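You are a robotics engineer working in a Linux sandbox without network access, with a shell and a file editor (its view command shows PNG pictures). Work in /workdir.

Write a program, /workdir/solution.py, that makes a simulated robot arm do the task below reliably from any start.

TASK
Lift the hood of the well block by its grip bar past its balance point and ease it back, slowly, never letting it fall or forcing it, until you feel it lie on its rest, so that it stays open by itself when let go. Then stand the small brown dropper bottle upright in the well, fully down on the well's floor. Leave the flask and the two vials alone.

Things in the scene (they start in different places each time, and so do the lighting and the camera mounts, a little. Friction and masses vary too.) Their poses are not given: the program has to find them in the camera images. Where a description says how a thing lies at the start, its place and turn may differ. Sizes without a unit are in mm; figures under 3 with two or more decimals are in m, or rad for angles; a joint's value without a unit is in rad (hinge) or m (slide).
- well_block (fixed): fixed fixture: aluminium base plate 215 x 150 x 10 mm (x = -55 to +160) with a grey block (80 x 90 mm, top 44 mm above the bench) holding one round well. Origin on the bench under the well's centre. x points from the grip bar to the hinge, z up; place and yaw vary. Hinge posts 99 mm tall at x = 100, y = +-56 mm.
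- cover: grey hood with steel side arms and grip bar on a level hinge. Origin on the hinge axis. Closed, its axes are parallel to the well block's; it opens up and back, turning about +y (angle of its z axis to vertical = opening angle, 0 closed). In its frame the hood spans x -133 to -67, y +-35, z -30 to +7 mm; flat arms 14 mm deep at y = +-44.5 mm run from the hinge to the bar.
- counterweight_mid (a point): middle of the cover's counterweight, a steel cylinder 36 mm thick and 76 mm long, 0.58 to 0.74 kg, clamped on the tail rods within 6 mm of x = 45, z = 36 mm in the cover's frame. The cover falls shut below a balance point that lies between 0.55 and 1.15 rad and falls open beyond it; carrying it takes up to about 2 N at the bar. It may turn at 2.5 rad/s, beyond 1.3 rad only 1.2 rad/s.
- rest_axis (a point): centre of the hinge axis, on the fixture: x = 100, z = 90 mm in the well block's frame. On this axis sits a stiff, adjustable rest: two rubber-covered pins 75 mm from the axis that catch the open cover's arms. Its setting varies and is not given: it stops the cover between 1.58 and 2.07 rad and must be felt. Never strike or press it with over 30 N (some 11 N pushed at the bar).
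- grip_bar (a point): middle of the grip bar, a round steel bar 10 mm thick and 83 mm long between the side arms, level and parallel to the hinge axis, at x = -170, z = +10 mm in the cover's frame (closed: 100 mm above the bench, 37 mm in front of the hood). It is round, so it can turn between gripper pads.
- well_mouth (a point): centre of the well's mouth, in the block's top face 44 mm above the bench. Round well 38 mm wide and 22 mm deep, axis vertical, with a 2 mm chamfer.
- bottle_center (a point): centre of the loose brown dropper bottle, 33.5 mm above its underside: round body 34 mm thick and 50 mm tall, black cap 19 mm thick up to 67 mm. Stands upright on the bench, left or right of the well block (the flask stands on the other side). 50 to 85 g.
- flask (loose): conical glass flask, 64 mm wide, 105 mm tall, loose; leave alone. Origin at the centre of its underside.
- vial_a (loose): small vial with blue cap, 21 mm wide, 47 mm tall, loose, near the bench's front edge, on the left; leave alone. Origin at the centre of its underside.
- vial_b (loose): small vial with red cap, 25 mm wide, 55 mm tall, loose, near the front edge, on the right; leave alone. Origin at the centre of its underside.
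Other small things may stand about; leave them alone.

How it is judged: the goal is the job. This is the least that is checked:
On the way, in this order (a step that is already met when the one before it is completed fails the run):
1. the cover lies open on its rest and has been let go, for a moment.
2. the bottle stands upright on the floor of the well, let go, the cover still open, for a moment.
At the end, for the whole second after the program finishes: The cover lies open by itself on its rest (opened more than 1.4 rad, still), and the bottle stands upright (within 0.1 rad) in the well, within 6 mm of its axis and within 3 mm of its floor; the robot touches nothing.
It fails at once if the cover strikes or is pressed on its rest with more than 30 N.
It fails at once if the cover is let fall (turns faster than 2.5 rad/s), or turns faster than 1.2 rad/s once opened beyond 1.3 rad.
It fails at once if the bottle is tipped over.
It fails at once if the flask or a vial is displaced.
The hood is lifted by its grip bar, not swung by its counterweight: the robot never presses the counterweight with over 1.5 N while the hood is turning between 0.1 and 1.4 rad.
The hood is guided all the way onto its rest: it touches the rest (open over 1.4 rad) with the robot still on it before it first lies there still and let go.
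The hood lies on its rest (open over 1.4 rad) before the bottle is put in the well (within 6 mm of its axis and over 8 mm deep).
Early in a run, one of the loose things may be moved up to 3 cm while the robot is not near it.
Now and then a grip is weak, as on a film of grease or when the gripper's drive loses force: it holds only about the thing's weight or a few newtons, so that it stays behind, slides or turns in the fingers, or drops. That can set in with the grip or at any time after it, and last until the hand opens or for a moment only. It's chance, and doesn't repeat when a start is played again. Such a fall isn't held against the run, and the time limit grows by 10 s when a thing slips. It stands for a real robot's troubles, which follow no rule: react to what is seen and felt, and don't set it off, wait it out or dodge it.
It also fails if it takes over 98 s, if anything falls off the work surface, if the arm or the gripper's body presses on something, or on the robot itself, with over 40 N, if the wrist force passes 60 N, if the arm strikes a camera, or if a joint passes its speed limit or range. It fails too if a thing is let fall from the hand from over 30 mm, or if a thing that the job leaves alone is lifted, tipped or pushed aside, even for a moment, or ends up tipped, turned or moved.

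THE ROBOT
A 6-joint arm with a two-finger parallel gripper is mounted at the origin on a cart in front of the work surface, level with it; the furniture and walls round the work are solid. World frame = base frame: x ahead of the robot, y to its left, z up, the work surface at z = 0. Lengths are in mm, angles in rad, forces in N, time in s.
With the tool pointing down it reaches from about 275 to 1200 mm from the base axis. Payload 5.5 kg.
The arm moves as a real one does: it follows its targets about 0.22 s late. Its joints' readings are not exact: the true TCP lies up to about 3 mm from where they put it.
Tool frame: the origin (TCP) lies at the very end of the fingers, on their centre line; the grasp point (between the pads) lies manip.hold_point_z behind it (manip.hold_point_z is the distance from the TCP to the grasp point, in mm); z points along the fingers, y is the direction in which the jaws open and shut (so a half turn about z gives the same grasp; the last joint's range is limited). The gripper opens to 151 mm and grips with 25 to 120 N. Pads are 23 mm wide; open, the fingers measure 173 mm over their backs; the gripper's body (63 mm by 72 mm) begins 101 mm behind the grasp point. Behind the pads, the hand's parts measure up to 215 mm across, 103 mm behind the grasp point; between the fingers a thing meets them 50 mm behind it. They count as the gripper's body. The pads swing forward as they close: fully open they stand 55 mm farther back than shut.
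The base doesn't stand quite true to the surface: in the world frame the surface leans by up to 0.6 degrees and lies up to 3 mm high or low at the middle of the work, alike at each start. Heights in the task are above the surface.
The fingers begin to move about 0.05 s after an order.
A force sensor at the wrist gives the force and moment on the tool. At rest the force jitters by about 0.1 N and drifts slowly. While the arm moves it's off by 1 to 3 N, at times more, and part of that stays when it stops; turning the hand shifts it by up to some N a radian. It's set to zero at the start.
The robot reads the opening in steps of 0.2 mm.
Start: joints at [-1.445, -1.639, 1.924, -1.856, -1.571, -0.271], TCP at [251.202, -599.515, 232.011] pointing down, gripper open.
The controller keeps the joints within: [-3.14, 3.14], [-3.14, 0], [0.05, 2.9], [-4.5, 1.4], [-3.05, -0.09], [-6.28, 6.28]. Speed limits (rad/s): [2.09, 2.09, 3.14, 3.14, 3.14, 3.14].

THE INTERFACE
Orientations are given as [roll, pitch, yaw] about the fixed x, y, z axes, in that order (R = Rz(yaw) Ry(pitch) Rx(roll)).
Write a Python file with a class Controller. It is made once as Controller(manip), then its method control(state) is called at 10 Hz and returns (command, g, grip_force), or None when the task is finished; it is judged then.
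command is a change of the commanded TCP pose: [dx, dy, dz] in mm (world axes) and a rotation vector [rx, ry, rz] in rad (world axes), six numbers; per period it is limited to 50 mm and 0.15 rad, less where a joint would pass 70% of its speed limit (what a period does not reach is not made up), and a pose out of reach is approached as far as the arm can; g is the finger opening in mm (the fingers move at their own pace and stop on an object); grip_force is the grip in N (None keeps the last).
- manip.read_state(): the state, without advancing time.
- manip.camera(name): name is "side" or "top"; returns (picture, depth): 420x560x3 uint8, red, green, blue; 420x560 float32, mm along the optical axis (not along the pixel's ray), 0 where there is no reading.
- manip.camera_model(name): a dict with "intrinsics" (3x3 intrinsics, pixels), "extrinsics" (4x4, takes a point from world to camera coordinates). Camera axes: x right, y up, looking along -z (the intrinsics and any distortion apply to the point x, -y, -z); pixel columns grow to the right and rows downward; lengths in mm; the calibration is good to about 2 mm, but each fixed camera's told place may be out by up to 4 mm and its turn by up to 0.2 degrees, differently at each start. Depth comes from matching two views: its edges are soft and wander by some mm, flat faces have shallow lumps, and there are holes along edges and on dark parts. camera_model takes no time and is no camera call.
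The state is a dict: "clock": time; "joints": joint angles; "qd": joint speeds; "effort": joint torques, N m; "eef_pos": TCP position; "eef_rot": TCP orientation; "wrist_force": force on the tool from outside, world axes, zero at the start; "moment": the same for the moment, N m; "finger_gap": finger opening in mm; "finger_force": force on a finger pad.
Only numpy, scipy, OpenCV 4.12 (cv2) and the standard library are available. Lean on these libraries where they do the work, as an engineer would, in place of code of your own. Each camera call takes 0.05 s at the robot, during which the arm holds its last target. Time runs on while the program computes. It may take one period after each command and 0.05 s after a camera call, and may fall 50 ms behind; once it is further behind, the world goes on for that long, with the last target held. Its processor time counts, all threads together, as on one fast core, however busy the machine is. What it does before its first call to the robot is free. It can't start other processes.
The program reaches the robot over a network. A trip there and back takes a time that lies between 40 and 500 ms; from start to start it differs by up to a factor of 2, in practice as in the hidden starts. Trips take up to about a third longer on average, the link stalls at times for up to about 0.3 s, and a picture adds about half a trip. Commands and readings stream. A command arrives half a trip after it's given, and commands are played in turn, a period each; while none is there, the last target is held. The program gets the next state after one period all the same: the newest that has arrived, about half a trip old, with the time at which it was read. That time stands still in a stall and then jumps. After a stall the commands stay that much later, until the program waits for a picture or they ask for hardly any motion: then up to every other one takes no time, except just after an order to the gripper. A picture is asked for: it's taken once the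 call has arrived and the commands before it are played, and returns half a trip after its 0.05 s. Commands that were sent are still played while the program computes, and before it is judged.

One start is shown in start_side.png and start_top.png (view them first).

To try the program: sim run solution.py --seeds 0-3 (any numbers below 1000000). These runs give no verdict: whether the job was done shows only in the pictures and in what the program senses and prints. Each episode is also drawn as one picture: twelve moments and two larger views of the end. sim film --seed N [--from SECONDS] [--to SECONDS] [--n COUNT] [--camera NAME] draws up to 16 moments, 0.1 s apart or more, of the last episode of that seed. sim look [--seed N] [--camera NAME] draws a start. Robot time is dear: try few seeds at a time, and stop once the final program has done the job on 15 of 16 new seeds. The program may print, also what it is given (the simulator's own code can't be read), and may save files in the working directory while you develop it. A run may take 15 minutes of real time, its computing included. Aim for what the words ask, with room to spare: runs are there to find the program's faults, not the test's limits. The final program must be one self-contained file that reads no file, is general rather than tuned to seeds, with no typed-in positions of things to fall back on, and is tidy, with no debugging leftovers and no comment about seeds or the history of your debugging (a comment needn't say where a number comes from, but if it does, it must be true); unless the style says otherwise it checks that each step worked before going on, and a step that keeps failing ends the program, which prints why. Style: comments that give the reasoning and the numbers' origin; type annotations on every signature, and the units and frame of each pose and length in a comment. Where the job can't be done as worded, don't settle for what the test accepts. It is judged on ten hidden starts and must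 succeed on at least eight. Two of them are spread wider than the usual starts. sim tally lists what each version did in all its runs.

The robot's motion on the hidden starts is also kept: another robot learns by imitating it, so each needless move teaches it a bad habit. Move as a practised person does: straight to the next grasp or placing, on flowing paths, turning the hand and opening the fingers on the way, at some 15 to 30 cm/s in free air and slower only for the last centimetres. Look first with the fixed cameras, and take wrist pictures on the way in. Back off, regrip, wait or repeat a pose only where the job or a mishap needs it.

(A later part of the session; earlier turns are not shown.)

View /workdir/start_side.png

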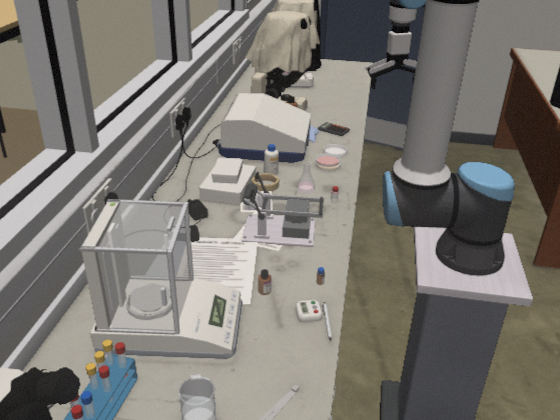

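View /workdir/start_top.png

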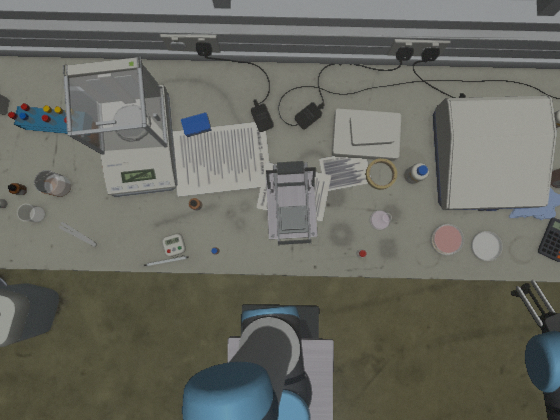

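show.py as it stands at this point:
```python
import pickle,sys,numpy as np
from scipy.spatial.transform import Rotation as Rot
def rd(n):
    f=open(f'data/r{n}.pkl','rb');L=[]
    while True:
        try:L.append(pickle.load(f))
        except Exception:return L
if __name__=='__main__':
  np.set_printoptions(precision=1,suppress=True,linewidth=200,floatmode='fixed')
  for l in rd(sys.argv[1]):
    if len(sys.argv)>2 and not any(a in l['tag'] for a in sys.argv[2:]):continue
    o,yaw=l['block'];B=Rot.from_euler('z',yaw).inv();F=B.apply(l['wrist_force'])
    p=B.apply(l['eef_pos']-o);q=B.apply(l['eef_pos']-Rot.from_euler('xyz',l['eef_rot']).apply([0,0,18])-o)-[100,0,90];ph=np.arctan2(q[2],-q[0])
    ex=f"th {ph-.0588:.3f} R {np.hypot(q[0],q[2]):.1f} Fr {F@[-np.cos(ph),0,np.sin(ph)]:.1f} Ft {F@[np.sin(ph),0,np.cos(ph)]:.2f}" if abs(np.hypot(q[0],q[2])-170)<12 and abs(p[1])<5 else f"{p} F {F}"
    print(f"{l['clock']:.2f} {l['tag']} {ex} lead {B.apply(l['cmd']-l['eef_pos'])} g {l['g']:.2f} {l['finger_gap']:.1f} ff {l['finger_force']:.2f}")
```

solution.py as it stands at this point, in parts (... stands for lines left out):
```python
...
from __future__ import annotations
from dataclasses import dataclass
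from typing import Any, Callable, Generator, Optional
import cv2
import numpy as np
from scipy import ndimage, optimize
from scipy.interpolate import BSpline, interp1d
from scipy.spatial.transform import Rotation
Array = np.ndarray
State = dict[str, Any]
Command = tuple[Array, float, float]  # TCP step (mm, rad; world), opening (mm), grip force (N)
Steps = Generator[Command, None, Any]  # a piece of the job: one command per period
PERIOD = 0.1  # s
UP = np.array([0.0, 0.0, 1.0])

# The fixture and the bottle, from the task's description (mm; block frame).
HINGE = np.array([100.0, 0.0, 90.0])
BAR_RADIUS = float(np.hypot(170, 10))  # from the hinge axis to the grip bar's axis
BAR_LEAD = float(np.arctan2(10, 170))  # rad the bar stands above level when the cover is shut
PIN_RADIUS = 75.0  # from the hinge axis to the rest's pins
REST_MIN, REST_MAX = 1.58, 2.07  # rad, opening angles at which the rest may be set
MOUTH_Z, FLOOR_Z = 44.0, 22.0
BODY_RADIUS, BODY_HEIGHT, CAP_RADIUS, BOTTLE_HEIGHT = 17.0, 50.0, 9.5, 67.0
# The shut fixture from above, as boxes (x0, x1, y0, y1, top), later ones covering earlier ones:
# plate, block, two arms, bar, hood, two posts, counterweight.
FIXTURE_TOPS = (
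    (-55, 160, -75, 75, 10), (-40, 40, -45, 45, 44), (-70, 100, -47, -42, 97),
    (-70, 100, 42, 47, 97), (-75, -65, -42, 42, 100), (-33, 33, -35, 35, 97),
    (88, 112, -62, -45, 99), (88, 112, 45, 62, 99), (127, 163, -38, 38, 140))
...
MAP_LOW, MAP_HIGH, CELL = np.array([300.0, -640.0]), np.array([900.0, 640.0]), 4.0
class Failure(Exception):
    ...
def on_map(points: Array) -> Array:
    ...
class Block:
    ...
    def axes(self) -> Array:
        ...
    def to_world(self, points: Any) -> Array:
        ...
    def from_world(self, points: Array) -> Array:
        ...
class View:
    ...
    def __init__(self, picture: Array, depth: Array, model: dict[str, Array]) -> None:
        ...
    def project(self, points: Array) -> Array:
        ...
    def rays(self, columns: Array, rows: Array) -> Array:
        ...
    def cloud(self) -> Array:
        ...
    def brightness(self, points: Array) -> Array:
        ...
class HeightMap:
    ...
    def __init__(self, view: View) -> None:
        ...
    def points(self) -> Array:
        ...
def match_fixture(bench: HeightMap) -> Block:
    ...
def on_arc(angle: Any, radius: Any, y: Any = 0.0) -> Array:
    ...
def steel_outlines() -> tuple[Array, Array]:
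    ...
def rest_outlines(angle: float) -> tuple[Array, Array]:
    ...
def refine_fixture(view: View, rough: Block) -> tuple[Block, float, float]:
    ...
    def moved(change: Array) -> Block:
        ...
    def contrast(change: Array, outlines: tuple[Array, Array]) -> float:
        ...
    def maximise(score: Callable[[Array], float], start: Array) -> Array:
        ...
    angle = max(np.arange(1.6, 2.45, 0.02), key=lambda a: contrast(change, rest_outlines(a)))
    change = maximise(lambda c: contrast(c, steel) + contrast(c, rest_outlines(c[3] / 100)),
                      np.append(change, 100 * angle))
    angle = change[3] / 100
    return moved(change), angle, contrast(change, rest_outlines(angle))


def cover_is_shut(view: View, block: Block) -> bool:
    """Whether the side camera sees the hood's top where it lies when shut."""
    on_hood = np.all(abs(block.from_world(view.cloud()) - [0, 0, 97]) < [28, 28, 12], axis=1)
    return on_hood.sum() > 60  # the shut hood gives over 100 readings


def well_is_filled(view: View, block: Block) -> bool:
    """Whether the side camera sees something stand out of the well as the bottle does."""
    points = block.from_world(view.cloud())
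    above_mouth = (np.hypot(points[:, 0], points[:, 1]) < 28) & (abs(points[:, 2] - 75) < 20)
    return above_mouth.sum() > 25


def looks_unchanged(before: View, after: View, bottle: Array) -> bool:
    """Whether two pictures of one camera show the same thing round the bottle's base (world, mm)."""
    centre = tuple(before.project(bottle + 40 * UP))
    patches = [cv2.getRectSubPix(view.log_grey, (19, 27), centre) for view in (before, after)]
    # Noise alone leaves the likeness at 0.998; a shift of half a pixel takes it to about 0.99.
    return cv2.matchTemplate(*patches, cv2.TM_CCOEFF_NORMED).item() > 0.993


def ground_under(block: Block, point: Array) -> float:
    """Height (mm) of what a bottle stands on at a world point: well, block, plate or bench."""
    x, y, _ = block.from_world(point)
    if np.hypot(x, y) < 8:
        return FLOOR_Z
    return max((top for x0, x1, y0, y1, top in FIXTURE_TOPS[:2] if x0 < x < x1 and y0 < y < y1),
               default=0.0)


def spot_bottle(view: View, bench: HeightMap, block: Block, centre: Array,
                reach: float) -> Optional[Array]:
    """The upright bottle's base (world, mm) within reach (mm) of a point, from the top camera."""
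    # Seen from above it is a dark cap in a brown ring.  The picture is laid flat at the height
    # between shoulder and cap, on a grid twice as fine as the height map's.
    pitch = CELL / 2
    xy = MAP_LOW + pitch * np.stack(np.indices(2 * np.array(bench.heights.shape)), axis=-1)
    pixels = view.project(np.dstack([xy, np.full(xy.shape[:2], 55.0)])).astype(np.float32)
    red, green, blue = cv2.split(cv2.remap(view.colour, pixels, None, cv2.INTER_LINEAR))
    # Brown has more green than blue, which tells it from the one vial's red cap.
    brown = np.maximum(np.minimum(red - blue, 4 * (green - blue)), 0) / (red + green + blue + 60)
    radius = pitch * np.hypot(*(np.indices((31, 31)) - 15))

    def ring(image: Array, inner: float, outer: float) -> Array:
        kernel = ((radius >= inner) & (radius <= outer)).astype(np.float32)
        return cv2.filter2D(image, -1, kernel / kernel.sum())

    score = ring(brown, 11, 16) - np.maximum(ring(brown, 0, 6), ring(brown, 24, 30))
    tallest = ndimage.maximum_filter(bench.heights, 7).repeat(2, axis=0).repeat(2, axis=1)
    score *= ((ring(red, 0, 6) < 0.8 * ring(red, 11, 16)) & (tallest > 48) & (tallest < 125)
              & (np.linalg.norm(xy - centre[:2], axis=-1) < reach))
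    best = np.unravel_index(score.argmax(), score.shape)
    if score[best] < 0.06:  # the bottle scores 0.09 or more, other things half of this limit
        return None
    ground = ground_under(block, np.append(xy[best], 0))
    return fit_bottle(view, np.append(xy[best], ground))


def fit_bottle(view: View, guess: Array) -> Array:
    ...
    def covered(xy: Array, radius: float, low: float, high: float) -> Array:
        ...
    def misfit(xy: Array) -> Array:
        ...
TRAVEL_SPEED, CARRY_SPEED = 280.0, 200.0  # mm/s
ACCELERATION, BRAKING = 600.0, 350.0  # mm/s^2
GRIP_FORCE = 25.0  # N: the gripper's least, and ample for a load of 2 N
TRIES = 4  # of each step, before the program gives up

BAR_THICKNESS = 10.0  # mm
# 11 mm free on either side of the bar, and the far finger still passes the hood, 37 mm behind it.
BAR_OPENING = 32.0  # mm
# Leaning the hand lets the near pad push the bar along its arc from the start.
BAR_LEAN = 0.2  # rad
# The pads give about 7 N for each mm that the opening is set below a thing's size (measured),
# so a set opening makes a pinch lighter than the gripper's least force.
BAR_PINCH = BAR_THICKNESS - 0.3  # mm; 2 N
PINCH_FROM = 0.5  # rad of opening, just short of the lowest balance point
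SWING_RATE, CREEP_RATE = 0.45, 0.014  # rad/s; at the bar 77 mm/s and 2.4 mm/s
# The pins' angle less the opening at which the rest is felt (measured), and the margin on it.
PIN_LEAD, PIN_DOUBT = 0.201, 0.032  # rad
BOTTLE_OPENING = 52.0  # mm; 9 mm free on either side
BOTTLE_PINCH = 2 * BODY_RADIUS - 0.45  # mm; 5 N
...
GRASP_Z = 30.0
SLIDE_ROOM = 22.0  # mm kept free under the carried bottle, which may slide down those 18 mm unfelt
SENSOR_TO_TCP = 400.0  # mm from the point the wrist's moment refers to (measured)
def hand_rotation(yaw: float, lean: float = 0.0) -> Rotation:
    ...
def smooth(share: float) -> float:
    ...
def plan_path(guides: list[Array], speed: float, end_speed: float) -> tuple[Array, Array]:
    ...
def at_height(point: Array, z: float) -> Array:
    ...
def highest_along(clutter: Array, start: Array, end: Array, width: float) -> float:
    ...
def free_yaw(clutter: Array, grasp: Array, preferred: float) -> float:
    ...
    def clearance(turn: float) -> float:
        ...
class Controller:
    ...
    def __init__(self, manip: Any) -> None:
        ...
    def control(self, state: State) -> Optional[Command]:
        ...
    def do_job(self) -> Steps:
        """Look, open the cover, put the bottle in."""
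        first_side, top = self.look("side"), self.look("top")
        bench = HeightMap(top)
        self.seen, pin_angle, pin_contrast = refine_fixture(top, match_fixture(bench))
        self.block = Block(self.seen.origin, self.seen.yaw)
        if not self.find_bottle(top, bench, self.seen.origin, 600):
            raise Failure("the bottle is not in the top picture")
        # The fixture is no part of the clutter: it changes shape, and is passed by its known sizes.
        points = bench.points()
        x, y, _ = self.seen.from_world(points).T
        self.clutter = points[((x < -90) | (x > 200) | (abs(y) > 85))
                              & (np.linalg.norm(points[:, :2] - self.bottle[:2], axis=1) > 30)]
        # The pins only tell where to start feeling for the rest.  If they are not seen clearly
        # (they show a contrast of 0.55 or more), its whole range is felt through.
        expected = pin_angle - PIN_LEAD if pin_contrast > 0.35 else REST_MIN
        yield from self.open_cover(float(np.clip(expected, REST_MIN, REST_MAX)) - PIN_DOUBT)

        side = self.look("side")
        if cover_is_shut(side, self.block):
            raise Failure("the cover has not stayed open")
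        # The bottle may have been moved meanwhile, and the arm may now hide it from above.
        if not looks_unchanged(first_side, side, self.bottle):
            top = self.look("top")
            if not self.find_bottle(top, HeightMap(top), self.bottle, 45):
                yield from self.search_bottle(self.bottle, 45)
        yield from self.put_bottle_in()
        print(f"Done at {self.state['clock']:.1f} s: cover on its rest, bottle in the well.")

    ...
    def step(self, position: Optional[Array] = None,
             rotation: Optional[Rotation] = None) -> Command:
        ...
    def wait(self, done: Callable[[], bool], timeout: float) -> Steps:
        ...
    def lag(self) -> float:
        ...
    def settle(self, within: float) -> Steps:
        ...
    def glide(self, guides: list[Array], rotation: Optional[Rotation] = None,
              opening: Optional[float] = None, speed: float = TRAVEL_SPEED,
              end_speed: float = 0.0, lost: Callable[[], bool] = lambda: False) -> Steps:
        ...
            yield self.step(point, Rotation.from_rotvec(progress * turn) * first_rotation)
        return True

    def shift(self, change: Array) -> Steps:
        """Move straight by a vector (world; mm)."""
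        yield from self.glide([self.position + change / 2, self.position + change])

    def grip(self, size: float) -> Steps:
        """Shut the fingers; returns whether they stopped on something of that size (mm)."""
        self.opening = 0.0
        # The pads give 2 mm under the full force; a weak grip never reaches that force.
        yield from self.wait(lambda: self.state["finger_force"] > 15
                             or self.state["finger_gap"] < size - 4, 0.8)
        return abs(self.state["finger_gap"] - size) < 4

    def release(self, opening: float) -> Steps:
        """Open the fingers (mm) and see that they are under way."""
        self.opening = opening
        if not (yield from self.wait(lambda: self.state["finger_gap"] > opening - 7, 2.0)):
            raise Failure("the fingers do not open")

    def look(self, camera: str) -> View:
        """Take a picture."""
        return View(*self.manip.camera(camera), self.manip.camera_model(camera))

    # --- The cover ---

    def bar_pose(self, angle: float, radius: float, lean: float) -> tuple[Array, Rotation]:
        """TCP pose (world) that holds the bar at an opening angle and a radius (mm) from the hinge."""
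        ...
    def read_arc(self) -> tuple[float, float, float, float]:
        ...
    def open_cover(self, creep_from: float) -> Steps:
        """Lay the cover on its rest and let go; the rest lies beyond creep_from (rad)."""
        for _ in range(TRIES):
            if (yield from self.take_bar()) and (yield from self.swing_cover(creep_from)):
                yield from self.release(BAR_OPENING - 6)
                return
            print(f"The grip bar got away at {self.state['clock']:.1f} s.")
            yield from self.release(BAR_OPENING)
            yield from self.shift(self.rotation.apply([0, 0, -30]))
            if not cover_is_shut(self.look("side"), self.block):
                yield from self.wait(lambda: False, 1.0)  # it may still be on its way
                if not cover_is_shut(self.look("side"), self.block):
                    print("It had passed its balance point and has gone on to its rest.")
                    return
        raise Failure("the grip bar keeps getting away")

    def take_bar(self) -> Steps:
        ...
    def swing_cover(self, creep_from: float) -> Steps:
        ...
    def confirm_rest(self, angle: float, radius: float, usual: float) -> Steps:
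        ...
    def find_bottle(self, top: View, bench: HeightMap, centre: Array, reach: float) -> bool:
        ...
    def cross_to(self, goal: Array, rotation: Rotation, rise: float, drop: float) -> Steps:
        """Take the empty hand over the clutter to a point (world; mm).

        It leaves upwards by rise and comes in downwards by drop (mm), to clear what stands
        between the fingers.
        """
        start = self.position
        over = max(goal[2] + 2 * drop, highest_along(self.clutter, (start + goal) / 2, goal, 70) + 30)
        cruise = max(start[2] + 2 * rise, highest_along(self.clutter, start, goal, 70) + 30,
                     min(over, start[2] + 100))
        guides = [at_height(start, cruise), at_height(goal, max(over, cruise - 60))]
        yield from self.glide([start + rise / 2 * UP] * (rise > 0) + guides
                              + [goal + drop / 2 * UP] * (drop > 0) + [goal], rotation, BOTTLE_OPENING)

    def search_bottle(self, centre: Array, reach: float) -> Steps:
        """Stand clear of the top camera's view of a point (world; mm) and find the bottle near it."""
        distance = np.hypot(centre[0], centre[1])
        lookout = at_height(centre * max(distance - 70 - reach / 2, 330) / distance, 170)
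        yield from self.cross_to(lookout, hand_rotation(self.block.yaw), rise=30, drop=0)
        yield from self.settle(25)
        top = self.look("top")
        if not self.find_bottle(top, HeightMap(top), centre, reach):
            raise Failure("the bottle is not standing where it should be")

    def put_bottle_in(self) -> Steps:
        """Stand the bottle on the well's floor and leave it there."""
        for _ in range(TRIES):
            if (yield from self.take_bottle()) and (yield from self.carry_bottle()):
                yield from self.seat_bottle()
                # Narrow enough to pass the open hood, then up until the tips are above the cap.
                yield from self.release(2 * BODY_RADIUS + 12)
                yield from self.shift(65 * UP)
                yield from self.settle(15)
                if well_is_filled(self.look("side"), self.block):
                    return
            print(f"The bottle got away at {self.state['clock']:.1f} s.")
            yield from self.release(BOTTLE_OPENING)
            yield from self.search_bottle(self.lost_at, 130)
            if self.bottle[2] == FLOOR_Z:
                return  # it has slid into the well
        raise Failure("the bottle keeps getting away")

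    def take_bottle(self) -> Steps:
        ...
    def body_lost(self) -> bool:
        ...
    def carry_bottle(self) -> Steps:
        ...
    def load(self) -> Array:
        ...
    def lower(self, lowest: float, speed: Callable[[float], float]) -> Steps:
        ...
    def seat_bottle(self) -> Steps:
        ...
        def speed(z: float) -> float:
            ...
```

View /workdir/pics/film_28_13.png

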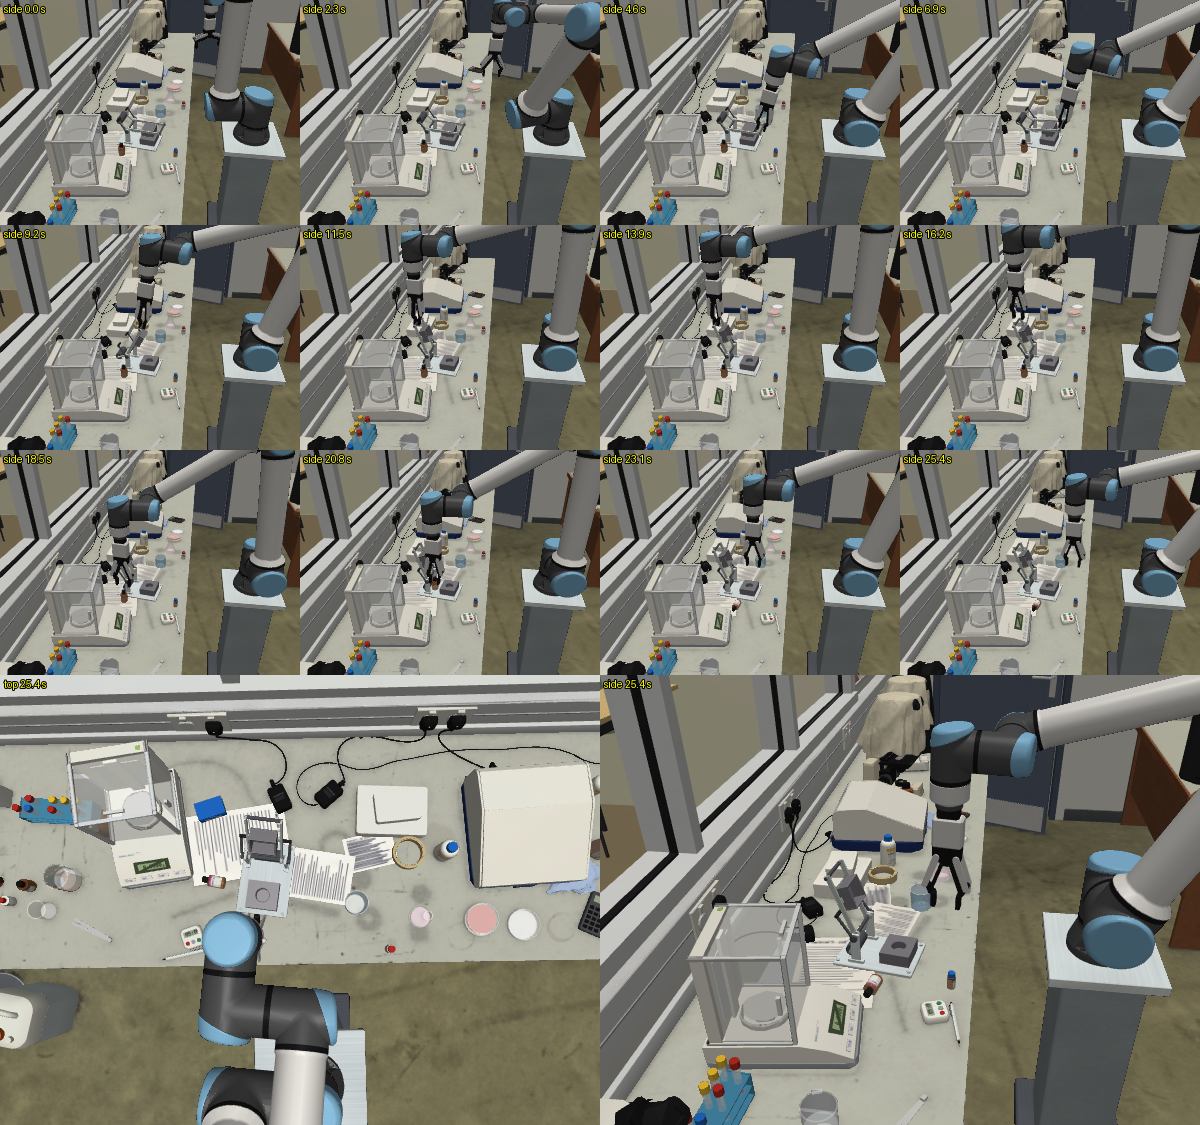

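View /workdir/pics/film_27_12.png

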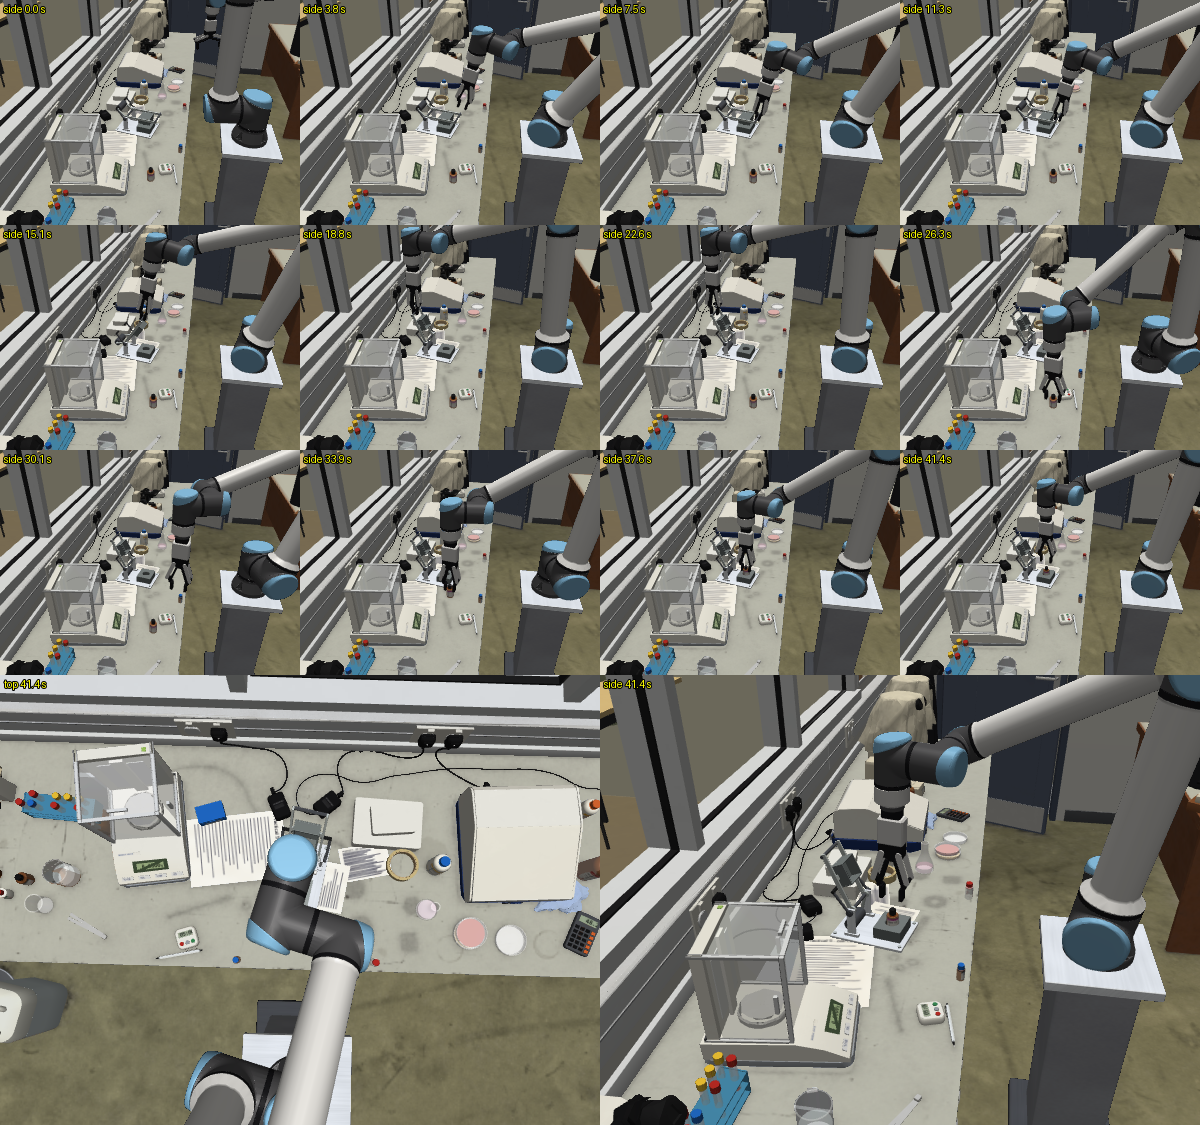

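```bash
cd /workdir; python3 - <<'E'
s=open('solution.py').read()
def rep(a,b):
    global s
    assert s.count(a)==1,(s.count(a),a)
    s=s.replace(a,b)
def between(a,b,new):
    global s
    i=s.index(a);j=s.index(b,i) if b else len(s);s=s[:i]+new+s[j:]
between('def cover_is_shut','def looks_unchanged','''def cover_angle(view: View, block: Block) -> float:
    """Rough opening angle (rad): the one that puts most side-camera readings on the hood."""
    x, y, z = (block.from_world(view.cloud()) - HINGE).T
    x, z = x[abs(y) < 42], z[abs(y) < 42]
    angles = np.arange(0, 2.2, 0.05)[:, None]
    along, up = x * np.cos(angles) - z * np.sin(angles), x * np.sin(angles) + z * np.cos(angles)
    on_hood = (along > -133) & (along < -67) & (up > -30) & (up < 14)  # cover frame, mm
    return float(angles[on_hood.sum(axis=1).argmax(), 0])


def bottle_is_seated(view: View, block: Block) -> bool:
    """Whether the side camera sees the bottle stand out of the well, and no higher than it should."""
    x, y, z = block.from_world(view.cloud()).T
    heights = z[(np.hypot(x, y) < 22) & (z > MOUTH_Z + 6) & (z < MOUTH_Z + BOTTLE_HEIGHT)]
    # Nine in ten readings on the seated bottle lie below some 76 mm; the rim is 22 mm higher.
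    return len(heights) > 25 and 62 < np.percentile(heights, 90) < 88


''')
between('def ground_under','def spot_bottle','''def ground_under(block: Block, cap: Array) -> float:
    """Height (mm) of what the bottle stands on, given its top (world; mm)."""
    x, y, z = block.from_world(cap)
    if np.hypot(x, y) < 8 and z < BOTTLE_HEIGHT + (FLOOR_Z + MOUTH_Z) / 2:
        return FLOOR_Z
    plate_and_block = FIXTURE_TOPS[:2]
    return max((top for x0, x1, y0, y1, top in plate_and_block if x0 < x < x1 and y0 < y < y1),
               default=0.0)


''')
rep("np.append(xy[best], 0))","np.append(xy[best], tallest[best]))")
rep("well_is_filled(self","bottle_is_seated(self")
rep("        if cover_is_shut(side, self.block):\n","        if cover_angle(side, self.block) < OPEN_ANGLE:\n")
rep("MOUTH_Z, FLOOR_Z =","OPEN_ANGLE = 1.4  # rad; beyond it the cover counts as open\nMOUTH_Z, FLOOR_Z =")
between('            if not cover_is_shut(self.look','        raise Failure("the grip bar keeps','''            yield from self.wait(lambda: False, 0.5)  # for the cover to come to lie
            angle = cover_angle(self.look("side"), self.block)
            if angle > OPEN_ANGLE:
                print("The cover had passed its balance point and has gone on to its rest.")
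                return
            if angle > 0.2:
                raise Failure(f"the cover hangs half open, at {angle:.1f} rad")
''')
between('    def grip(self','    def release','''    def grip(self, size: float) -> Steps:
        """Shut the fingers; returns whether they firmly hold something of that size (mm)."""
        def firm() -> bool:
            return self.state["finger_force"] > 0.6 * GRIP_FORCE

        for _ in range(2):
            self.opening = 0.0
            yield from self.wait(lambda: firm() or self.state["finger_gap"] < size - 4, 1.0)
            if abs(self.state["finger_gap"] - size) > 4:  # the pads give 2 mm under full force
                return False
            if firm():
                return True
            print(f"The grip feels weak at {self.state['clock']:.1f} s.")
            yield from self.release(size + 12)
        return False

''')
between('        guides = [at_height(start, cruise)','    def search_bottle','''        # Sinking only gently on the way across keeps the fingers above the open cover.
        sink = min(60.0, 0.15 * np.linalg.norm((goal - start)[:2]))
        guides = [at_height(start, cruise), at_height(goal, max(over, cruise - sink))]
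        if rise > 0:
            guides.insert(0, start + rise / 2 * UP)
        if drop > 0:
            guides.append(goal + drop / 2 * UP)
        yield from self.glide([*guides, goal], rotation, BOTTLE_OPENING)

''')
rep("# The pads give about 7 N for each mm","# The pads press with some 10 N for each mm")
open('solution.py','w').write(s)
E
cat > t3.py <<'E'
from show import *
import solution as S
for n in range(15):
    L=rd(n);pics=[p for l in L for p in l['pics'] if p[0]=='side'];B=S.Block(*L[-1]['block'])
    sw=[l['finger_force'] for l in L if 'swing' in l['tag']]
    print(n,[(round(S.cover_angle(S.View(*p[1:]),B),2),bool(S.bottle_is_seated(S.View(*p[1:]),B))) for p in pics],np.round(sw[1:12]).min(),np.round(min(sw[17:] or [9]),1))
E
python3 t3.py; python3 show.py 13 swing confirm release | tail -22 | cut -c1-130; sed -n '/^# Planning/,$p' solution.py; awk 'length>100{print FILENAME":"FNR": "length}' solution.py
```

```text
0 [(0.0, False), (1.6, True)] 24.0 2.6
1 [(0.0, False), (1.75, False), (1.75, True)] 25.0 2.8
2 [(0.0, False), (1.85, False)] 24.0 2.5
3 [(0.05, False), (2.05, True)] 25.0 2.9
4 [(0.0, False), (2.05, False), (2.05, True)] 25.0 2.5
5 [(0.0, False), (1.8, False), (1.8, True)] 25.0 2.6
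6 [(0.0, False), (1.65, False), (1.65, True)] 25.0 3.1
7 [(0.0, False), (1.65, False), (1.65, True)] 25.0 3.2
8 [(0.0, False), (1.85, False), (1.85, True)] 25.0 2.8
9 [(0.0, False), (1.7, False), (1.75, True)] 24.0 2.7
10 [(0.0, False), (2.0, False), (2.0, True)] 0.0 2.5
11 [(0.0, False), (1.75, False), (1.8, True)] 25.0 2.9
12 [(0.0, False), (0.0, False), (2.1, False), (2.1, True)] 0.0 2.5
13 [(0.0, False), (1.95, False)] 24.0 2.9
14 [(0.0, False), (2.0, False), (2.0, True)] 25.0 2.8
13.01 open_cover/swing_cover th 1.932 R 172.5 Fr -0.1 Ft 1.63 lead [ 1.0  0.1 -0.5] g 9.70 9.8 ff 2.91
13.11 open_cover/swing_cover th 1.934 R 172.5 Fr -0.1 Ft 1.54 lead [ 1.0  0.1 -0.5] g 9.70 9.8 ff 2.91
13.21 open_cover/swing_cover th 1.935 R 172.5 Fr -0.1 Ft 1.58 lead [ 1.0  0.1 -0.5] g 9.70 9.8 ff 2.91
13.31 open_cover/swing_cover th 1.937 R 172.5 Fr 0.0 Ft 1.71 lead [ 1.0  0.1 -0.5] g 9.70 9.8 ff 2.91
13.41 open_cover/swing_cover th 1.938 R 172.5 Fr -0.2 Ft 1.79 lead [ 1.0  0.1 -0.5] g 9.70 9.8 ff 2.91
13.51 open_cover/swing_cover th 1.940 R 172.5 Fr -0.2 Ft 1.69 lead [ 1.0  0.1 -0.5] g 9.70 9.8 ff 2.91
13.51 open_cover/swing_cover th 1.940 R 172.5 Fr -0.2 Ft 1.69 lead [ 1.0  0.1 -0.5] g 9.70 9.8 ff 2.91
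13.51 open_cover/swing_cover th 1.940 R 172.5 Fr -0.2 Ft 1.69 lead [ 1.0  0.1 -0.5] g 9.70 9.8 ff 2.91
13.82 open_cover/swing_cover th 1.944 R 172.5 Fr -0.2 Ft 1.62 lead [ 0.6  0.1 -0.3] g 9.70 9.8 ff 2.91
13.92 open_cover/swing_cover th 1.945 R 172.5 Fr 0.0 Ft 0.99 lead [ 0.6  0.1 -0.3] g 9.70 9.8 ff 2.94
14.02 swing_cover/confirm_rest th 1.945 R 172.5 Fr 0.1 Ft 0.57 lead [0.0 0.1 0.0] g 9.70 9.8 ff 2.96
14.11 confirm_rest/wait th 1.946 R 172.5 Fr 0.3 Ft 0.17 lead [-0.1  0.1  0.0] g 9.70 9.8 ff 2.98
14.20 confirm_rest/wait th 1.946 R 172.5 Fr 0.3 Ft -0.46 lead [-0.2  0.1  0.1] g 9.70 9.8 ff 3.02
14.32 confirm_rest/wait th 1.947 R 172.5 Fr 0.2 Ft -0.64 lead [-0.2  0.1  0.1] g 9.70 9.8 ff 3.03
14.41 release/wait th 1.946 R 172.5 Fr 0.2 Ft -0.09 lead [-0.2  0.1  0.1] g 26.00 9.8 ff 2.99
14.51 release/wait th 1.946 R 172.5 Fr -0.0 Ft 0.39 lead [-0.1  0.1  0.0] g 26.00 9.8 ff 2.96
14.62 release/wait th 1.946 R 172.5 Fr -0.2 Ft 0.77 lead [-0.0  0.1  0.0] g 26.00 9.8 ff 2.95
21.40 release/wait [  1.5  27.8 108.7] F [-0.2 -1.0  0.7] lead [ -1.5 -26.3  -8.0] g 52.00 5.0 ff 0.00
21.48 release/wait [  0.9  17.7 106.7] F [ 0.2 -0.3  0.0] lead [ -0.9 -16.2  -5.9] g 52.00 0.0 ff 0.00
21.51 release/wait [  0.8  15.1 105.9] F [ 0.2 -1.1 -0.6] lead [ -0.8 -13.7  -5.1] g 52.00 0.0 ff 0.00
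21.51 release/wait [  0.8  15.1 105.9] F [ 0.2 -1.1 -0.6] lead [ -0.8 -13.7  -5.1] g 52.00 0.0 ff 0.00
21.79 release/wait [  0.0   2.8 101.3] F [0.2 0.1 0.0] lead [-0.0 -1.3 -0.5] g 52.00 31.7 ff 0.00
# Planning
# ---------------------------------------------------------------------------------------------

TRAVEL_SPEED, CARRY_SPEED = 280.0, 200.0  # mm/s
ACCELERATION, BRAKING = 600.0, 350.0  # mm/s^2
GRIP_FORCE = 25.0  # N: the gripper's least, and ample for a load of 2 N
TRIES = 4  # of each step, before the program gives up

BAR_THICKNESS = 10.0  # mm
# 11 mm free on either side of the bar, and the far finger still passes the hood, 37 mm behind it.
BAR_OPENING = 32.0  # mm
# Leaning the hand lets the near pad push the bar along its arc from the start.
BAR_LEAN = 0.2  # rad
# The pads press with some 10 N for each mm that the opening is set below a thing's size (measured),
# so a set opening makes a pinch lighter than the gripper's least force.
BAR_PINCH = BAR_THICKNESS - 0.3  # mm; 2 N
PINCH_FROM = 0.5  # rad of opening, just short of the lowest balance point
SWING_RATE, CREEP_RATE = 0.45, 0.014  # rad/s; at the bar 77 mm/s and 2.4 mm/s
# The pins' angle less the opening at which the rest is felt (measured), and the margin on it.
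PIN_LEAD, PIN_DOUBT = 0.201, 0.032  # rad

BOTTLE_OPENING = 52.0  # mm; 9 mm free on either side
BOTTLE_PINCH = 2 * BODY_RADIUS - 0.45  # mm; 5 N
# The TCP's height (mm) over the bottle's base: the pads hold the body's top 18 mm, above its
# centre of mass, and end 10 mm above the block when the bottle stands in the well.
GRASP_Z = 30.0
SLIDE_ROOM = 22.0  # mm kept free under the carried bottle, which may slide down those 18 mm unfelt
SENSOR_TO_TCP = 400.0  # mm from the point the wrist's moment refers to (measured)


def hand_rotation(yaw: float, lean: float = 0.0) -> Rotation:
    """The tool pointing down, jaws along a world yaw, the wrist leant back along it (rad)."""
    return Rotation.from_euler("ZY", [yaw, -lean]) * Rotation.from_euler("ZX", [-np.pi / 2, np.pi])


def smooth(share: float) -> float:
    """An S-curve from 0 to 1 as share goes from 0 to 1, level beyond."""
    share = min(max(share, 0.0), 1.0)
    return share * share * (3 - 2 * share)


def plan_path(guides: list[Array], speed: float, end_speed: float) -> tuple[Array, Array]:
    """One point (mm) per period along a flowing curve, and the share of the way done at each.

    The curve is the quadratic B-spline of the guide points: it runs from the first to the last
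    and touches the middle of each inner leg.  Speeds are in mm/s.
    """
    spans = len(guides) - 2
    curve = BSpline(np.r_[0, 0, np.arange(spans + 1), spans, spans], np.array(guides), 2)
    dense = curve(np.linspace(0, spans, 1000))
    along = np.r_[0, np.cumsum(np.linalg.norm(np.diff(dense, axis=0), axis=1) + 1e-9)]
    distance, step = np.linspace(0, along[-1], 300, retstep=True)
    points = interp1d(along, dense, axis=0)(distance)
    # Squared speeds: limited in the bends, then by how fast each limit can be left or reached.
    bend = np.linalg.norm(np.gradient(np.gradient(points, step, axis=0), step, axis=0), axis=1)
    limit = np.minimum(speed ** 2, ACCELERATION / (bend + 1e-9))
    limit[0], limit[-1] = 0.0, end_speed ** 2
    apart = distance[:, None] - distance
    speeds = np.sqrt((limit + 2 * np.where(apart > 0, ACCELERATION, -BRAKING) * apart).min(axis=1))
    times = np.r_[0, np.cumsum(2 * step / (speeds[1:] + speeds[:-1]))]
    ticks = np.linspace(0, times[-1], int(np.ceil(times[-1] / PERIOD)) + 1)[1:]
    reached = np.interp(ticks, times, distance)
    return interp1d(distance, points, axis=0)(reached), reached / distance[-1]


def at_height(point: Array, z: float) -> Array:
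    """The world point (mm) above or below another at height z."""
    return np.append(point[:2], z)


def highest_along(clutter: Array, start: Array, end: Array, width: float) -> float:
    """Height of the tallest clutter within a width of a line over the bench (world, mm)."""
    line, offsets = (end - start)[:2], clutter[:, :2] - start[:2]
    share = np.clip(offsets @ line / max(line @ line, 1e-6), 0, 1)
    near = np.linalg.norm(offsets - share[:, None] * line, axis=1) < width
    return float(clutter[near, 2].max(initial=0.0))


def free_yaw(clutter: Array, grasp: Array, preferred: float) -> float:
    """The jaws' world yaw (rad), nearest the preferred one, that keeps the open hand off clutter."""
    half = BOTTLE_OPENING / 2
    # Fingers and knuckles: half sizes along and across the jaws, and height above the TCP (mm).
    parts = np.array([[half + 11, 12, 0], [half + 35, 22, 45]])
    near = clutter[np.linalg.norm(clutter[:, :2] - grasp[:2], axis=1) < 100]

    def clearance(turn: float) -> float:
        local = Block(grasp, preferred + turn).from_world(near)[:, None]
        outside = np.dstack([abs(local[..., :2]) - parts[:, :2], parts[:, 2] - local[..., 2]])
        return np.linalg.norm(np.maximum(outside, 0), axis=2).min(initial=12)  # 12 mm is enough

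    return preferred + max(sorted(np.arange(-7, 8) * 0.2, key=abs), key=clearance)


# ---------------------------------------------------------------------------------------------
# Acting
# ---------------------------------------------------------------------------------------------

class Controller:
    """Does the job as one generator that yields a command each period."""

    def __init__(self, manip: Any) -> None:
        self.manip = manip
        self.state: State = manip.read_state()
        self.fresh = True  # False while the link stalls and the state stands still
        # The commanded TCP pose (world; mm) and opening (mm).
        self.position = np.array(self.state["eef_pos"], float)
        self.rotation = Rotation.from_euler("xyz", self.state["eef_rot"])
        self.opening = float(self.state["finger_gap"])
        # What the first look finds, where the top camera puts it (world; mm).
        self.seen: Block
        self.bottle: Array  # the centre of its base
        self.clutter: Array  # points (n, 3) on all else
        self.lost_at: Array  # where to look for the bottle, should it get away
        # The block where the arm finds it.  Camera and arm disagree by some mm, alike for block
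        # and bottle.  Along the block's x this is felt at the grip bar.  Along y it drops out:
        # the bottle sits off the pads' middle by just as much as the hand stands off the well.
        self.block: Block
        self.job = self.do_job()

    def control(self, state: State) -> Optional[Command]:
        """The next command, or None when the job is done or has failed."""
        self.fresh = state["clock"] > self.state["clock"]
        self.state = state
        try:
            return next(self.job, None)
        except Failure as failure:
            print(f"Stopped at {state['clock']:.1f} s: {failure}.")
            return None

    def do_job(self) -> Steps:
        """Look, open the cover, put the bottle in."""
        first_side, top = self.look("side"), self.look("top")
        bench = HeightMap(top)
        self.seen, pin_angle, pin_contrast = refine_fixture(top, match_fixture(bench))
        self.block = Block(self.seen.origin, self.seen.yaw)
        if not self.find_bottle(top, bench, self.seen.origin, 600):
            raise Failure("the bottle is not in the top picture")
        # The fixture is no part of the clutter: it changes shape, and is passed by its known sizes.
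        points = bench.points()
        x, y, _ = self.seen.from_world(points).T
        self.clutter = points[((x < -90) | (x > 200) | (abs(y) > 85))
                              & (np.linalg.norm(points[:, :2] - self.bottle[:2], axis=1) > 30)]
        # The pins only tell where to start feeling for the rest.  If they are not seen clearly
        # (they show a contrast of 0.55 or more), its whole range is felt through.
        expected = pin_angle - PIN_LEAD if pin_contrast > 0.35 else REST_MIN
        yield from self.open_cover(float(np.clip(expected, REST_MIN, REST_MAX)) - PIN_DOUBT)

        side = self.look("side")
        if cover_angle(side, self.block) < OPEN_ANGLE:
            raise Failure("the cover has not stayed open")
        # The bottle may have been moved meanwhile, and the arm may now hide it from above.
        if not looks_unchanged(first_side, side, self.bottle):
            top = self.look("top")
            if not self.find_bottle(top, HeightMap(top), self.bottle, 45):
                yield from self.search_bottle(self.bottle, 45)
        yield from self.put_bottle_in()
        print(f"Done at {self.state['clock']:.1f} s: cover on its rest, bottle in the well.")

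    # --- Moving and sensing ---

    def step(self, position: Optional[Array] = None,
             rotation: Optional[Rotation] = None) -> Command:
        """The command that makes a TCP pose (world; mm) the target; what is left out is held."""
        position = self.position if position is None else position
        rotation = self.rotation if rotation is None else rotation
        change = np.r_[position - self.position, (rotation * self.rotation.inv()).as_rotvec()]
        self.position, self.rotation = position, rotation
        return change, self.opening, GRIP_FORCE

    def wait(self, done: Callable[[], bool], timeout: float) -> Steps:
        """Hold still until done() or for a timeout (s, not counting stalls); returns done()."""
        while timeout > 0 and not done():
            yield self.step()
            timeout -= PERIOD * self.fresh
        return done()

    def lag(self) -> float:
        """How far (mm) the TCP is from its target."""
        return float(np.linalg.norm(self.state["eef_pos"] - self.position))

    def settle(self, within: float) -> Steps:
        """Wait for the TCP to come within some mm of its target."""
        if not (yield from self.wait(lambda: self.lag() < within, 2.5)):
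            raise Failure(f"the arm stays {self.lag():.0f} mm short of its target")

    def glide(self, guides: list[Array], rotation: Optional[Rotation] = None,
              opening: Optional[float] = None, speed: float = TRAVEL_SPEED,
              end_speed: float = 0.0, lost: Callable[[], bool] = lambda: False) -> Steps:
        """Follow guide points (world; mm), turning and opening (mm) in the middle of the way.

        Returns False if it broke off because lost() came true.
        """
        first_rotation, first_opening = self.rotation, self.opening
        turn = np.zeros(3) if rotation is None else (rotation * self.rotation.inv()).as_rotvec()
        for point, share in zip(*plan_path([self.position, *guides], speed, end_speed)):
            if lost():
                return False
            progress = smooth((share - 0.1) / 0.7)
            if opening is not None:
                self.opening = first_opening + progress * (opening - first_opening)
            yield self.step(point, Rotation.from_rotvec(progress * turn) * first_rotation)
        return True

    def shift(self, change: Array) -> Steps:
        """Move straight by a vector (world; mm)."""
        yield from self.glide([self.position + change / 2, self.position + change])

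    def grip(self, size: float) -> Steps:
        """Shut the fingers; returns whether they firmly hold something of that size (mm)."""
        def firm() -> bool:
            return self.state["finger_force"] > 0.6 * GRIP_FORCE

        for _ in range(2):
            self.opening = 0.0
            yield from self.wait(lambda: firm() or self.state["finger_gap"] < size - 4, 1.0)
            if abs(self.state["finger_gap"] - size) > 4:  # the pads give 2 mm under full force
                return False
            if firm():
                return True
            print(f"The grip feels weak at {self.state['clock']:.1f} s.")
            yield from self.release(size + 12)
        return False

    def release(self, opening: float) -> Steps:
        """Open the fingers (mm) and see that they are under way."""
        self.opening = opening
        if not (yield from self.wait(lambda: self.state["finger_gap"] > opening - 7, 2.0)):
            raise Failure("the fingers do not open")

    def look(self, camera: str) -> View:
< truncated lines 268-284 >
...elf.block.from_world(point) - HINGE
        force_x, _, force_z = self.state["wrist_force"] @ self.block.axes()
        radius = np.hypot(x, z)
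        return (np.arctan2(z, -x) - BAR_LEAD, radius,
                (force_x * x + force_z * z) / radius, (force_z * x - force_x * z) / radius)

    def open_cover(self, creep_from: float) -> Steps:
        """Lay the cover on its rest and let go; the rest lies beyond creep_from (rad)."""
        for _ in range(TRIES):
            if (yield from self.take_bar()) and (yield from self.swing_cover(creep_from)):
                yield from self.release(BAR_OPENING - 6)
                return
            print(f"The grip bar got away at {self.state['clock']:.1f} s.")
            yield from self.release(BAR_OPENING)
            yield from self.shift(self.rotation.apply([0, 0, -30]))
            yield from self.wait(lambda: False, 0.5)  # for the cover to come to lie
            angle = cover_angle(self.look("side"), self.block)
            if angle > OPEN_ANGLE:
                print("The cover had passed its balance point and has gone on to its rest.")
                return
            if angle > 0.2:
                raise Failure(f"the cover hangs half open, at {angle:.1f} rad")
        raise Failure("the grip bar keeps getting away")

    def take_bar(self) -> Steps:
        """Grip the shut cover's bar, centred by touch; returns whether it is held."""
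        position, rotation = self.bar_pose(0, BAR_RADIUS, BAR_LEAN)
        back = rotation.apply([0, 0, -1])
        height = np.clip(self.position[2] - position[2], 40, 100)
        yield from self.glide([position + height * back, position + 20 * back, position],
                              rotation, BAR_OPENING)
        # The bar is between the pads by now; narrowing them clears the hood for the last mm.
        self.opening = 25.0
        # The hinge does not give, so shutting off centre would force it: close in at 10 mm/s
        # until one pad touches.  The gap then tells how far off the bar is, the force which way.
        unloaded = self.state["wrist_force"]
        deadline = self.state["clock"] + 6.0
        while self.state["finger_force"] < 0.5:
            if self.state["finger_gap"] < BAR_THICKNESS - 3 or self.state["clock"] > deadline:
                return False
            if self.state["finger_force"] < 0.05:
                unloaded = self.state["wrist_force"]
            if self.fresh and self.lag() < 4:
                self.opening = max(self.opening - 1.0, 0.0)
            yield self.step()
        across = self.block.axes() @ [np.cos(BAR_LEAN), 0, np.sin(BAR_LEAN)]
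        push = (self.state["wrist_force"] - unloaded) @ across
        self.opening = self.state["finger_gap"]
        offset = ((self.state["eef_pos"] - position) @ across + 0.04 * push  # a pad gives 0.04 mm/N
                  + np.sign(push) * max(self.opening - BAR_THICKNESS, 0) / 2)
        self.block.origin = self.block.origin + self.block.axes()[:, 0] * offset / np.cos(BAR_LEAN)
        yield self.step(*self.bar_pose(0, BAR_RADIUS, BAR_LEAN))
        yield from self.wait(lambda: self.lag() < 0.8, 0.5)
        return (yield from self.grip(BAR_THICKNESS))

    def swing_cover(self, creep_from: float) -> Steps:
        """Take the bar round its arc until the rest is felt; returns False if the bar is lost.

        Against the hinge the arm is as stiff as 60 N/mm (measured), too stiff for a firm grip
        all the way.  So the grip is firm only to lift the cover off, while the hand follows the
        radius it feels.  Then it eases to a pinch in which the bar can turn and slide, and the
        pads carry the cover by their faces.
        """
        angle, rate, radius = 0.0, 0.0, BAR_RADIUS  # commanded: rad, rad/s, mm
        resistances: list[float] = []  # N, against the opening
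        untouched = 0  # readings in a row without the bar
        while angle < REST_MAX + 0.08:
            felt, reach, outward, resistance = self.read_arc()
            if self.fresh:
                untouched = untouched + 1 if self.state["finger_force"] < 0.05 else 0
            if self.state["finger_gap"] < BAR_THICKNESS - 4 or untouched > 4:
                return False
            if felt > REST_MIN - 0.1 and self.fresh:
                # The rest takes the cover's weight off the hand and then pushes back.  The
                # sensor's noise grows with the speed, and so does the lag.
                usual = float(np.median(resistances[-12:]))
                if resistance - usual > 1.0 + 0.1 * self.lag():
                    if (yield from self.confirm_rest(felt, radius, usual)):
                        return True
                    angle, rate, creep_from = felt, 0.0, min(creep_from, felt)
            resistances.append(resistance)

            room = max(creep_from - angle - rate * PERIOD, 0.0)
            rate = min(rate + 0.8 * PERIOD, SWING_RATE, np.sqrt(CREEP_RATE ** 2 + room))
            if self.fresh or angle < REST_MIN - 0.1:  # never towards the rest without readings
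                angle += rate * PERIOD
            if angle < PINCH_FROM:
                # The joints' readings show the arm's give; the two pads add 0.02 mm/N.
                radius = np.clip((radius + reach + 0.02 * outward) / 2,
                                 BAR_RADIUS - 2.5, BAR_RADIUS + 2.5)
            else:
                self.opening = BAR_PINCH
                # Up to 0.9 rad friction could wedge the bar towards the hinge: drift outwards.
                radius += 4.0 * rate * PERIOD * (angle < 0.9)
            inside = 0.02 * rate ** 2 * BAR_RADIUS  # mm by which the lagging arm cuts the arc
            lean = BAR_LEAN * (1 - smooth((angle - 0.8) / 0.7))
            yield self.step(*self.bar_pose(angle, radius + inside, lean))
        raise Failure("no rest was felt within its range")

    def confirm_rest(self, angle: float, radius: float, usual: float) -> Steps:
        """Stop at an opening angle; returns whether the force goes on rising above the usual (N).

        The arm runs on by a fraction of a mm, which is plain to feel on the rest and not in air.
        """
        yield self.step(*self.bar_pose(angle, radius, 0.0))
        if not (yield from self.wait(lambda: self.read_arc()[3] - usual > 1.7, 0.4)):
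            return False
        yield from self.wait(lambda: False, 0.2)  # let the press ease off before letting go
        return True

    # --- The bottle ---

    def find_bottle(self, top: View, bench: HeightMap, centre: Array, reach: float) -> bool:
        """Note where the bottle stands, if it is seen within reach of a point (world; mm)."""
        bottle = spot_bottle(top, bench, self.seen, centre, reach)
        if bottle is not None:
            self.bottle = bottle
        return bottle is not None

    def cross_to(self, goal: Array, rotation: Rotation, rise: float, drop: float) -> Steps:
        """Take the empty hand over the clutter to a point (world; mm).

        It leaves upwards by rise and comes in downwards by drop (mm), to clear what stands
        between the fingers.
        """
        start = self.position
        over = max(goal[2] + 2 * drop, highest_along(self.clutter, (start + goal) / 2, goal, 70) + 30)
        cruise = max(start[2] + 2 * rise, highest_along(self.clutter, start, goal, 70) + 30,
                     min(over, start[2] + 100))
        # Sinking only gently on the way across keeps the fingers above the open cover.
        sink = min(60.0, 0.15 * np.linalg.norm((goal - start)[:2]))
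        guides = [at_height(start, cruise), at_height(goal, max(over, cruise - sink))]
        if rise > 0:
            guides.insert(0, start + rise / 2 * UP)
        if drop > 0:
            guides.append(goal + drop / 2 * UP)
        yield from self.glide([*guides, goal], rotation, BOTTLE_OPENING)

    def search_bottle(self, centre: Array, reach: float) -> Steps:
        """Stand clear of the top camera's view of a point (world; mm) and find the bottle near it."""
        distance = np.hypot(centre[0], centre[1])
        lookout = at_height(centre * max(distance - 70 - reach / 2, 330) / distance, 170)
        yield from self.cross_to(lookout, hand_rotation(self.block.yaw), rise=30, drop=0)
        yield from self.settle(25)
        top = self.look("top")
        if not self.find_bottle(top, HeightMap(top), centre, reach):
            raise Failure("the bottle is not standing where it should be")

    def put_bottle_in(self) -> Steps:
        """Stand the bottle on the well's floor and leave it there."""
        for _ in range(TRIES):
            if (yield from self.take_bottle()) and (yield from self.carry_bottle()):
                yield from self.seat_bottle()
                # Narrow enough to pass the open hood, then up until the tips are above the cap.
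                yield from self.release(2 * BODY_RADIUS + 12)
                yield from self.shift(65 * UP)
                yield from self.settle(15)
                if bottle_is_seated(self.look("side"), self.block):
                    return
            print(f"The bottle got away at {self.state['clock']:.1f} s.")
            yield from self.release(BOTTLE_OPENING)
            yield from self.search_bottle(self.lost_at, 130)
            if self.bottle[2] == FLOOR_Z:
                return  # it has slid into the well
        raise Failure("the bottle keeps getting away")

    def take_bottle(self) -> Steps:
        """Grip the standing bottle's body from above; returns whether it is held."""
        grasp = self.bottle + self.block.origin - self.seen.origin + GRASP_Z * UP
        rotation = hand_rotation(free_yaw(self.clutter, grasp, self.block.yaw))
        rise = 30 if self.position[2] > 200 else 0  # off the grip bar; the lookout is in free air
        yield from self.cross_to(grasp, rotation, rise, drop=50)
        yield from self.settle(5)
        self.lost_at = grasp
        return (yield from self.grip(2 * BODY_RADIUS))

    def body_lost(self) -> bool:
        """Whether the fingers have closed past the bottle's body."""
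        return self.state["finger_gap"] < 2 * BODY_RADIUS - 6

    def carry_bottle(self) -> Steps:
        """Bring the bottle over the well; returns whether it is still held."""
        start = self.position
        well = self.block.to_world([0, 0, MOUTH_Z + GRASP_Z + SLIDE_ROOM])
        # Come in from the side or the front, never past the hinge posts and the open cover.
        local = self.block.from_world(start)
        local *= min(1.0, 110 / np.hypot(local[0], local[1]))
        beside = self.block.to_world([min(local[0], 0.0), local[1], 0])
        # The width allows for the bottle's own and for a thing having been moved by 30 mm.
        height = max(well[2] + 14,
                     highest_along(self.clutter, start, beside, 50) + GRASP_Z + SLIDE_ROOM)
        away = start + (beside - start) * min(0.5, 70 / max(np.linalg.norm((beside - start)[:2]), 1))
        guides = [at_height(point, height) for point in (start, away, beside, well)]
        if (yield from self.glide([*guides, well], hand_rotation(self.block.yaw),
                                  speed=CARRY_SPEED, end_speed=35, lost=self.body_lost)):
            return True
        self.lost_at = self.state["eef_pos"]
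        yield from self.wait(lambda: self.state["finger_gap"] < 2 * CAP_RADIUS - 5, 0.5)
        if self.state["finger_gap"] > 2 * CAP_RADIUS - 5:
            # The fingers have caught its cap, a poor hold: stand it back where it came from.
            self.lost_at = start
            hanging = start[2] - GRASP_Z + BOTTLE_HEIGHT  # the highest the TCP can touch down at
            across = at_height(start, max(self.position[2], hanging + 10))
            yield from self.glide([at_height(self.position, across[2]), across,
                                   at_height(start, hanging + 8)], speed=CARRY_SPEED)
            yield from self.settle(5)
            self.opening = 2 * CAP_RADIUS - 0.45
            yield from self.lower(hanging - (BOTTLE_HEIGHT - BODY_HEIGHT) - 3, lambda z: 10.0)
        return False

    def load(self) -> Array:
        """Force (N) and moment (N mm) on the hand, in world axes."""
        return np.r_[self.state["wrist_force"], 1000 * self.state["moment"]]

    def lower(self, lowest: float, speed: Callable[[float], float]) -> Steps:
        """Go down at speed(height) (mm/s) until the bottle stands on something, and stop there.

        Returns the load before the touch, or None if there was no touch: the bottle left the
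        fingers or the TCP came to the lowest height (world; mm).
        """
        loads = []
        while True:
            loads.append(self.load())
            usual = np.median(loads[-12:], axis=0)
            touched = loads[-1][2] - usual[2] > 3.0  # N; the noise at this speed stays below 1
            height = self.state["eef_pos"][2]
            if touched or height < lowest or self.state["finger_force"] < 0.1:
                yield self.step(at_height(self.position, height))
                return usual if touched else None
            yield self.step(self.position - speed(self.position[2]) * PERIOD * self.fresh * UP)

    def seat_bottle(self) -> Steps:
        """Lower the bottle into the well until the floor is felt or it has slid down by itself.

        In a light pinch the bottle slides rather than being pressed hard on what it meets.
        """
        seated = FLOOR_Z + GRASP_Z  # the TCP's height (mm) if the bottle has not slid
        at_mouth = MOUTH_Z + GRASP_Z

        def speed(z: float) -> float:
            return 35.0 if z > at_mouth + 10 else 14.0 if z > seated + 4 else 6.0

        self.lost_at = self.position
        self.opening = BOTTLE_PINCH
        for _ in range(TRIES + 2):
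            usual = yield from self.lower(seated - 4, speed)
            if usual is None or self.position[2] < seated + 15:  # the rim stops it 20 mm short
                return
            print(f"The bottle met the well's rim at {self.state['clock']:.1f} s.")
            # The rim bears on the side the bottle is off to.  That point r of its base follows
            # from r x force = moment, best read at the height of the press as the arm runs on.
            loads = [self.load()]
            while len(loads) < 3:
                yield self.step()
                loads += [self.load()] * self.fresh
            force, moment = np.split(max(loads, key=lambda load: load[2]) - usual, 2)
            bearing = (np.cross(UP, moment) - (SENSOR_TO_TCP + GRASP_Z) * force) * [1, 1, 0]
            # One step is a little more than the 2 mm that the well leaves round the bottle.
            yield self.step(self.position - 2.5 * bearing / np.linalg.norm(bearing))
        raise Failure("the bottle does not go into the well")
solution.py:171: 101
solution.py:194: 101
solution.py:233: 102
solution.py:241: 101
solution.py:392: 101
solution.py:549: 103
solution.py:685: 102
solution.py:698: 102
solution.py:750: 101
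```

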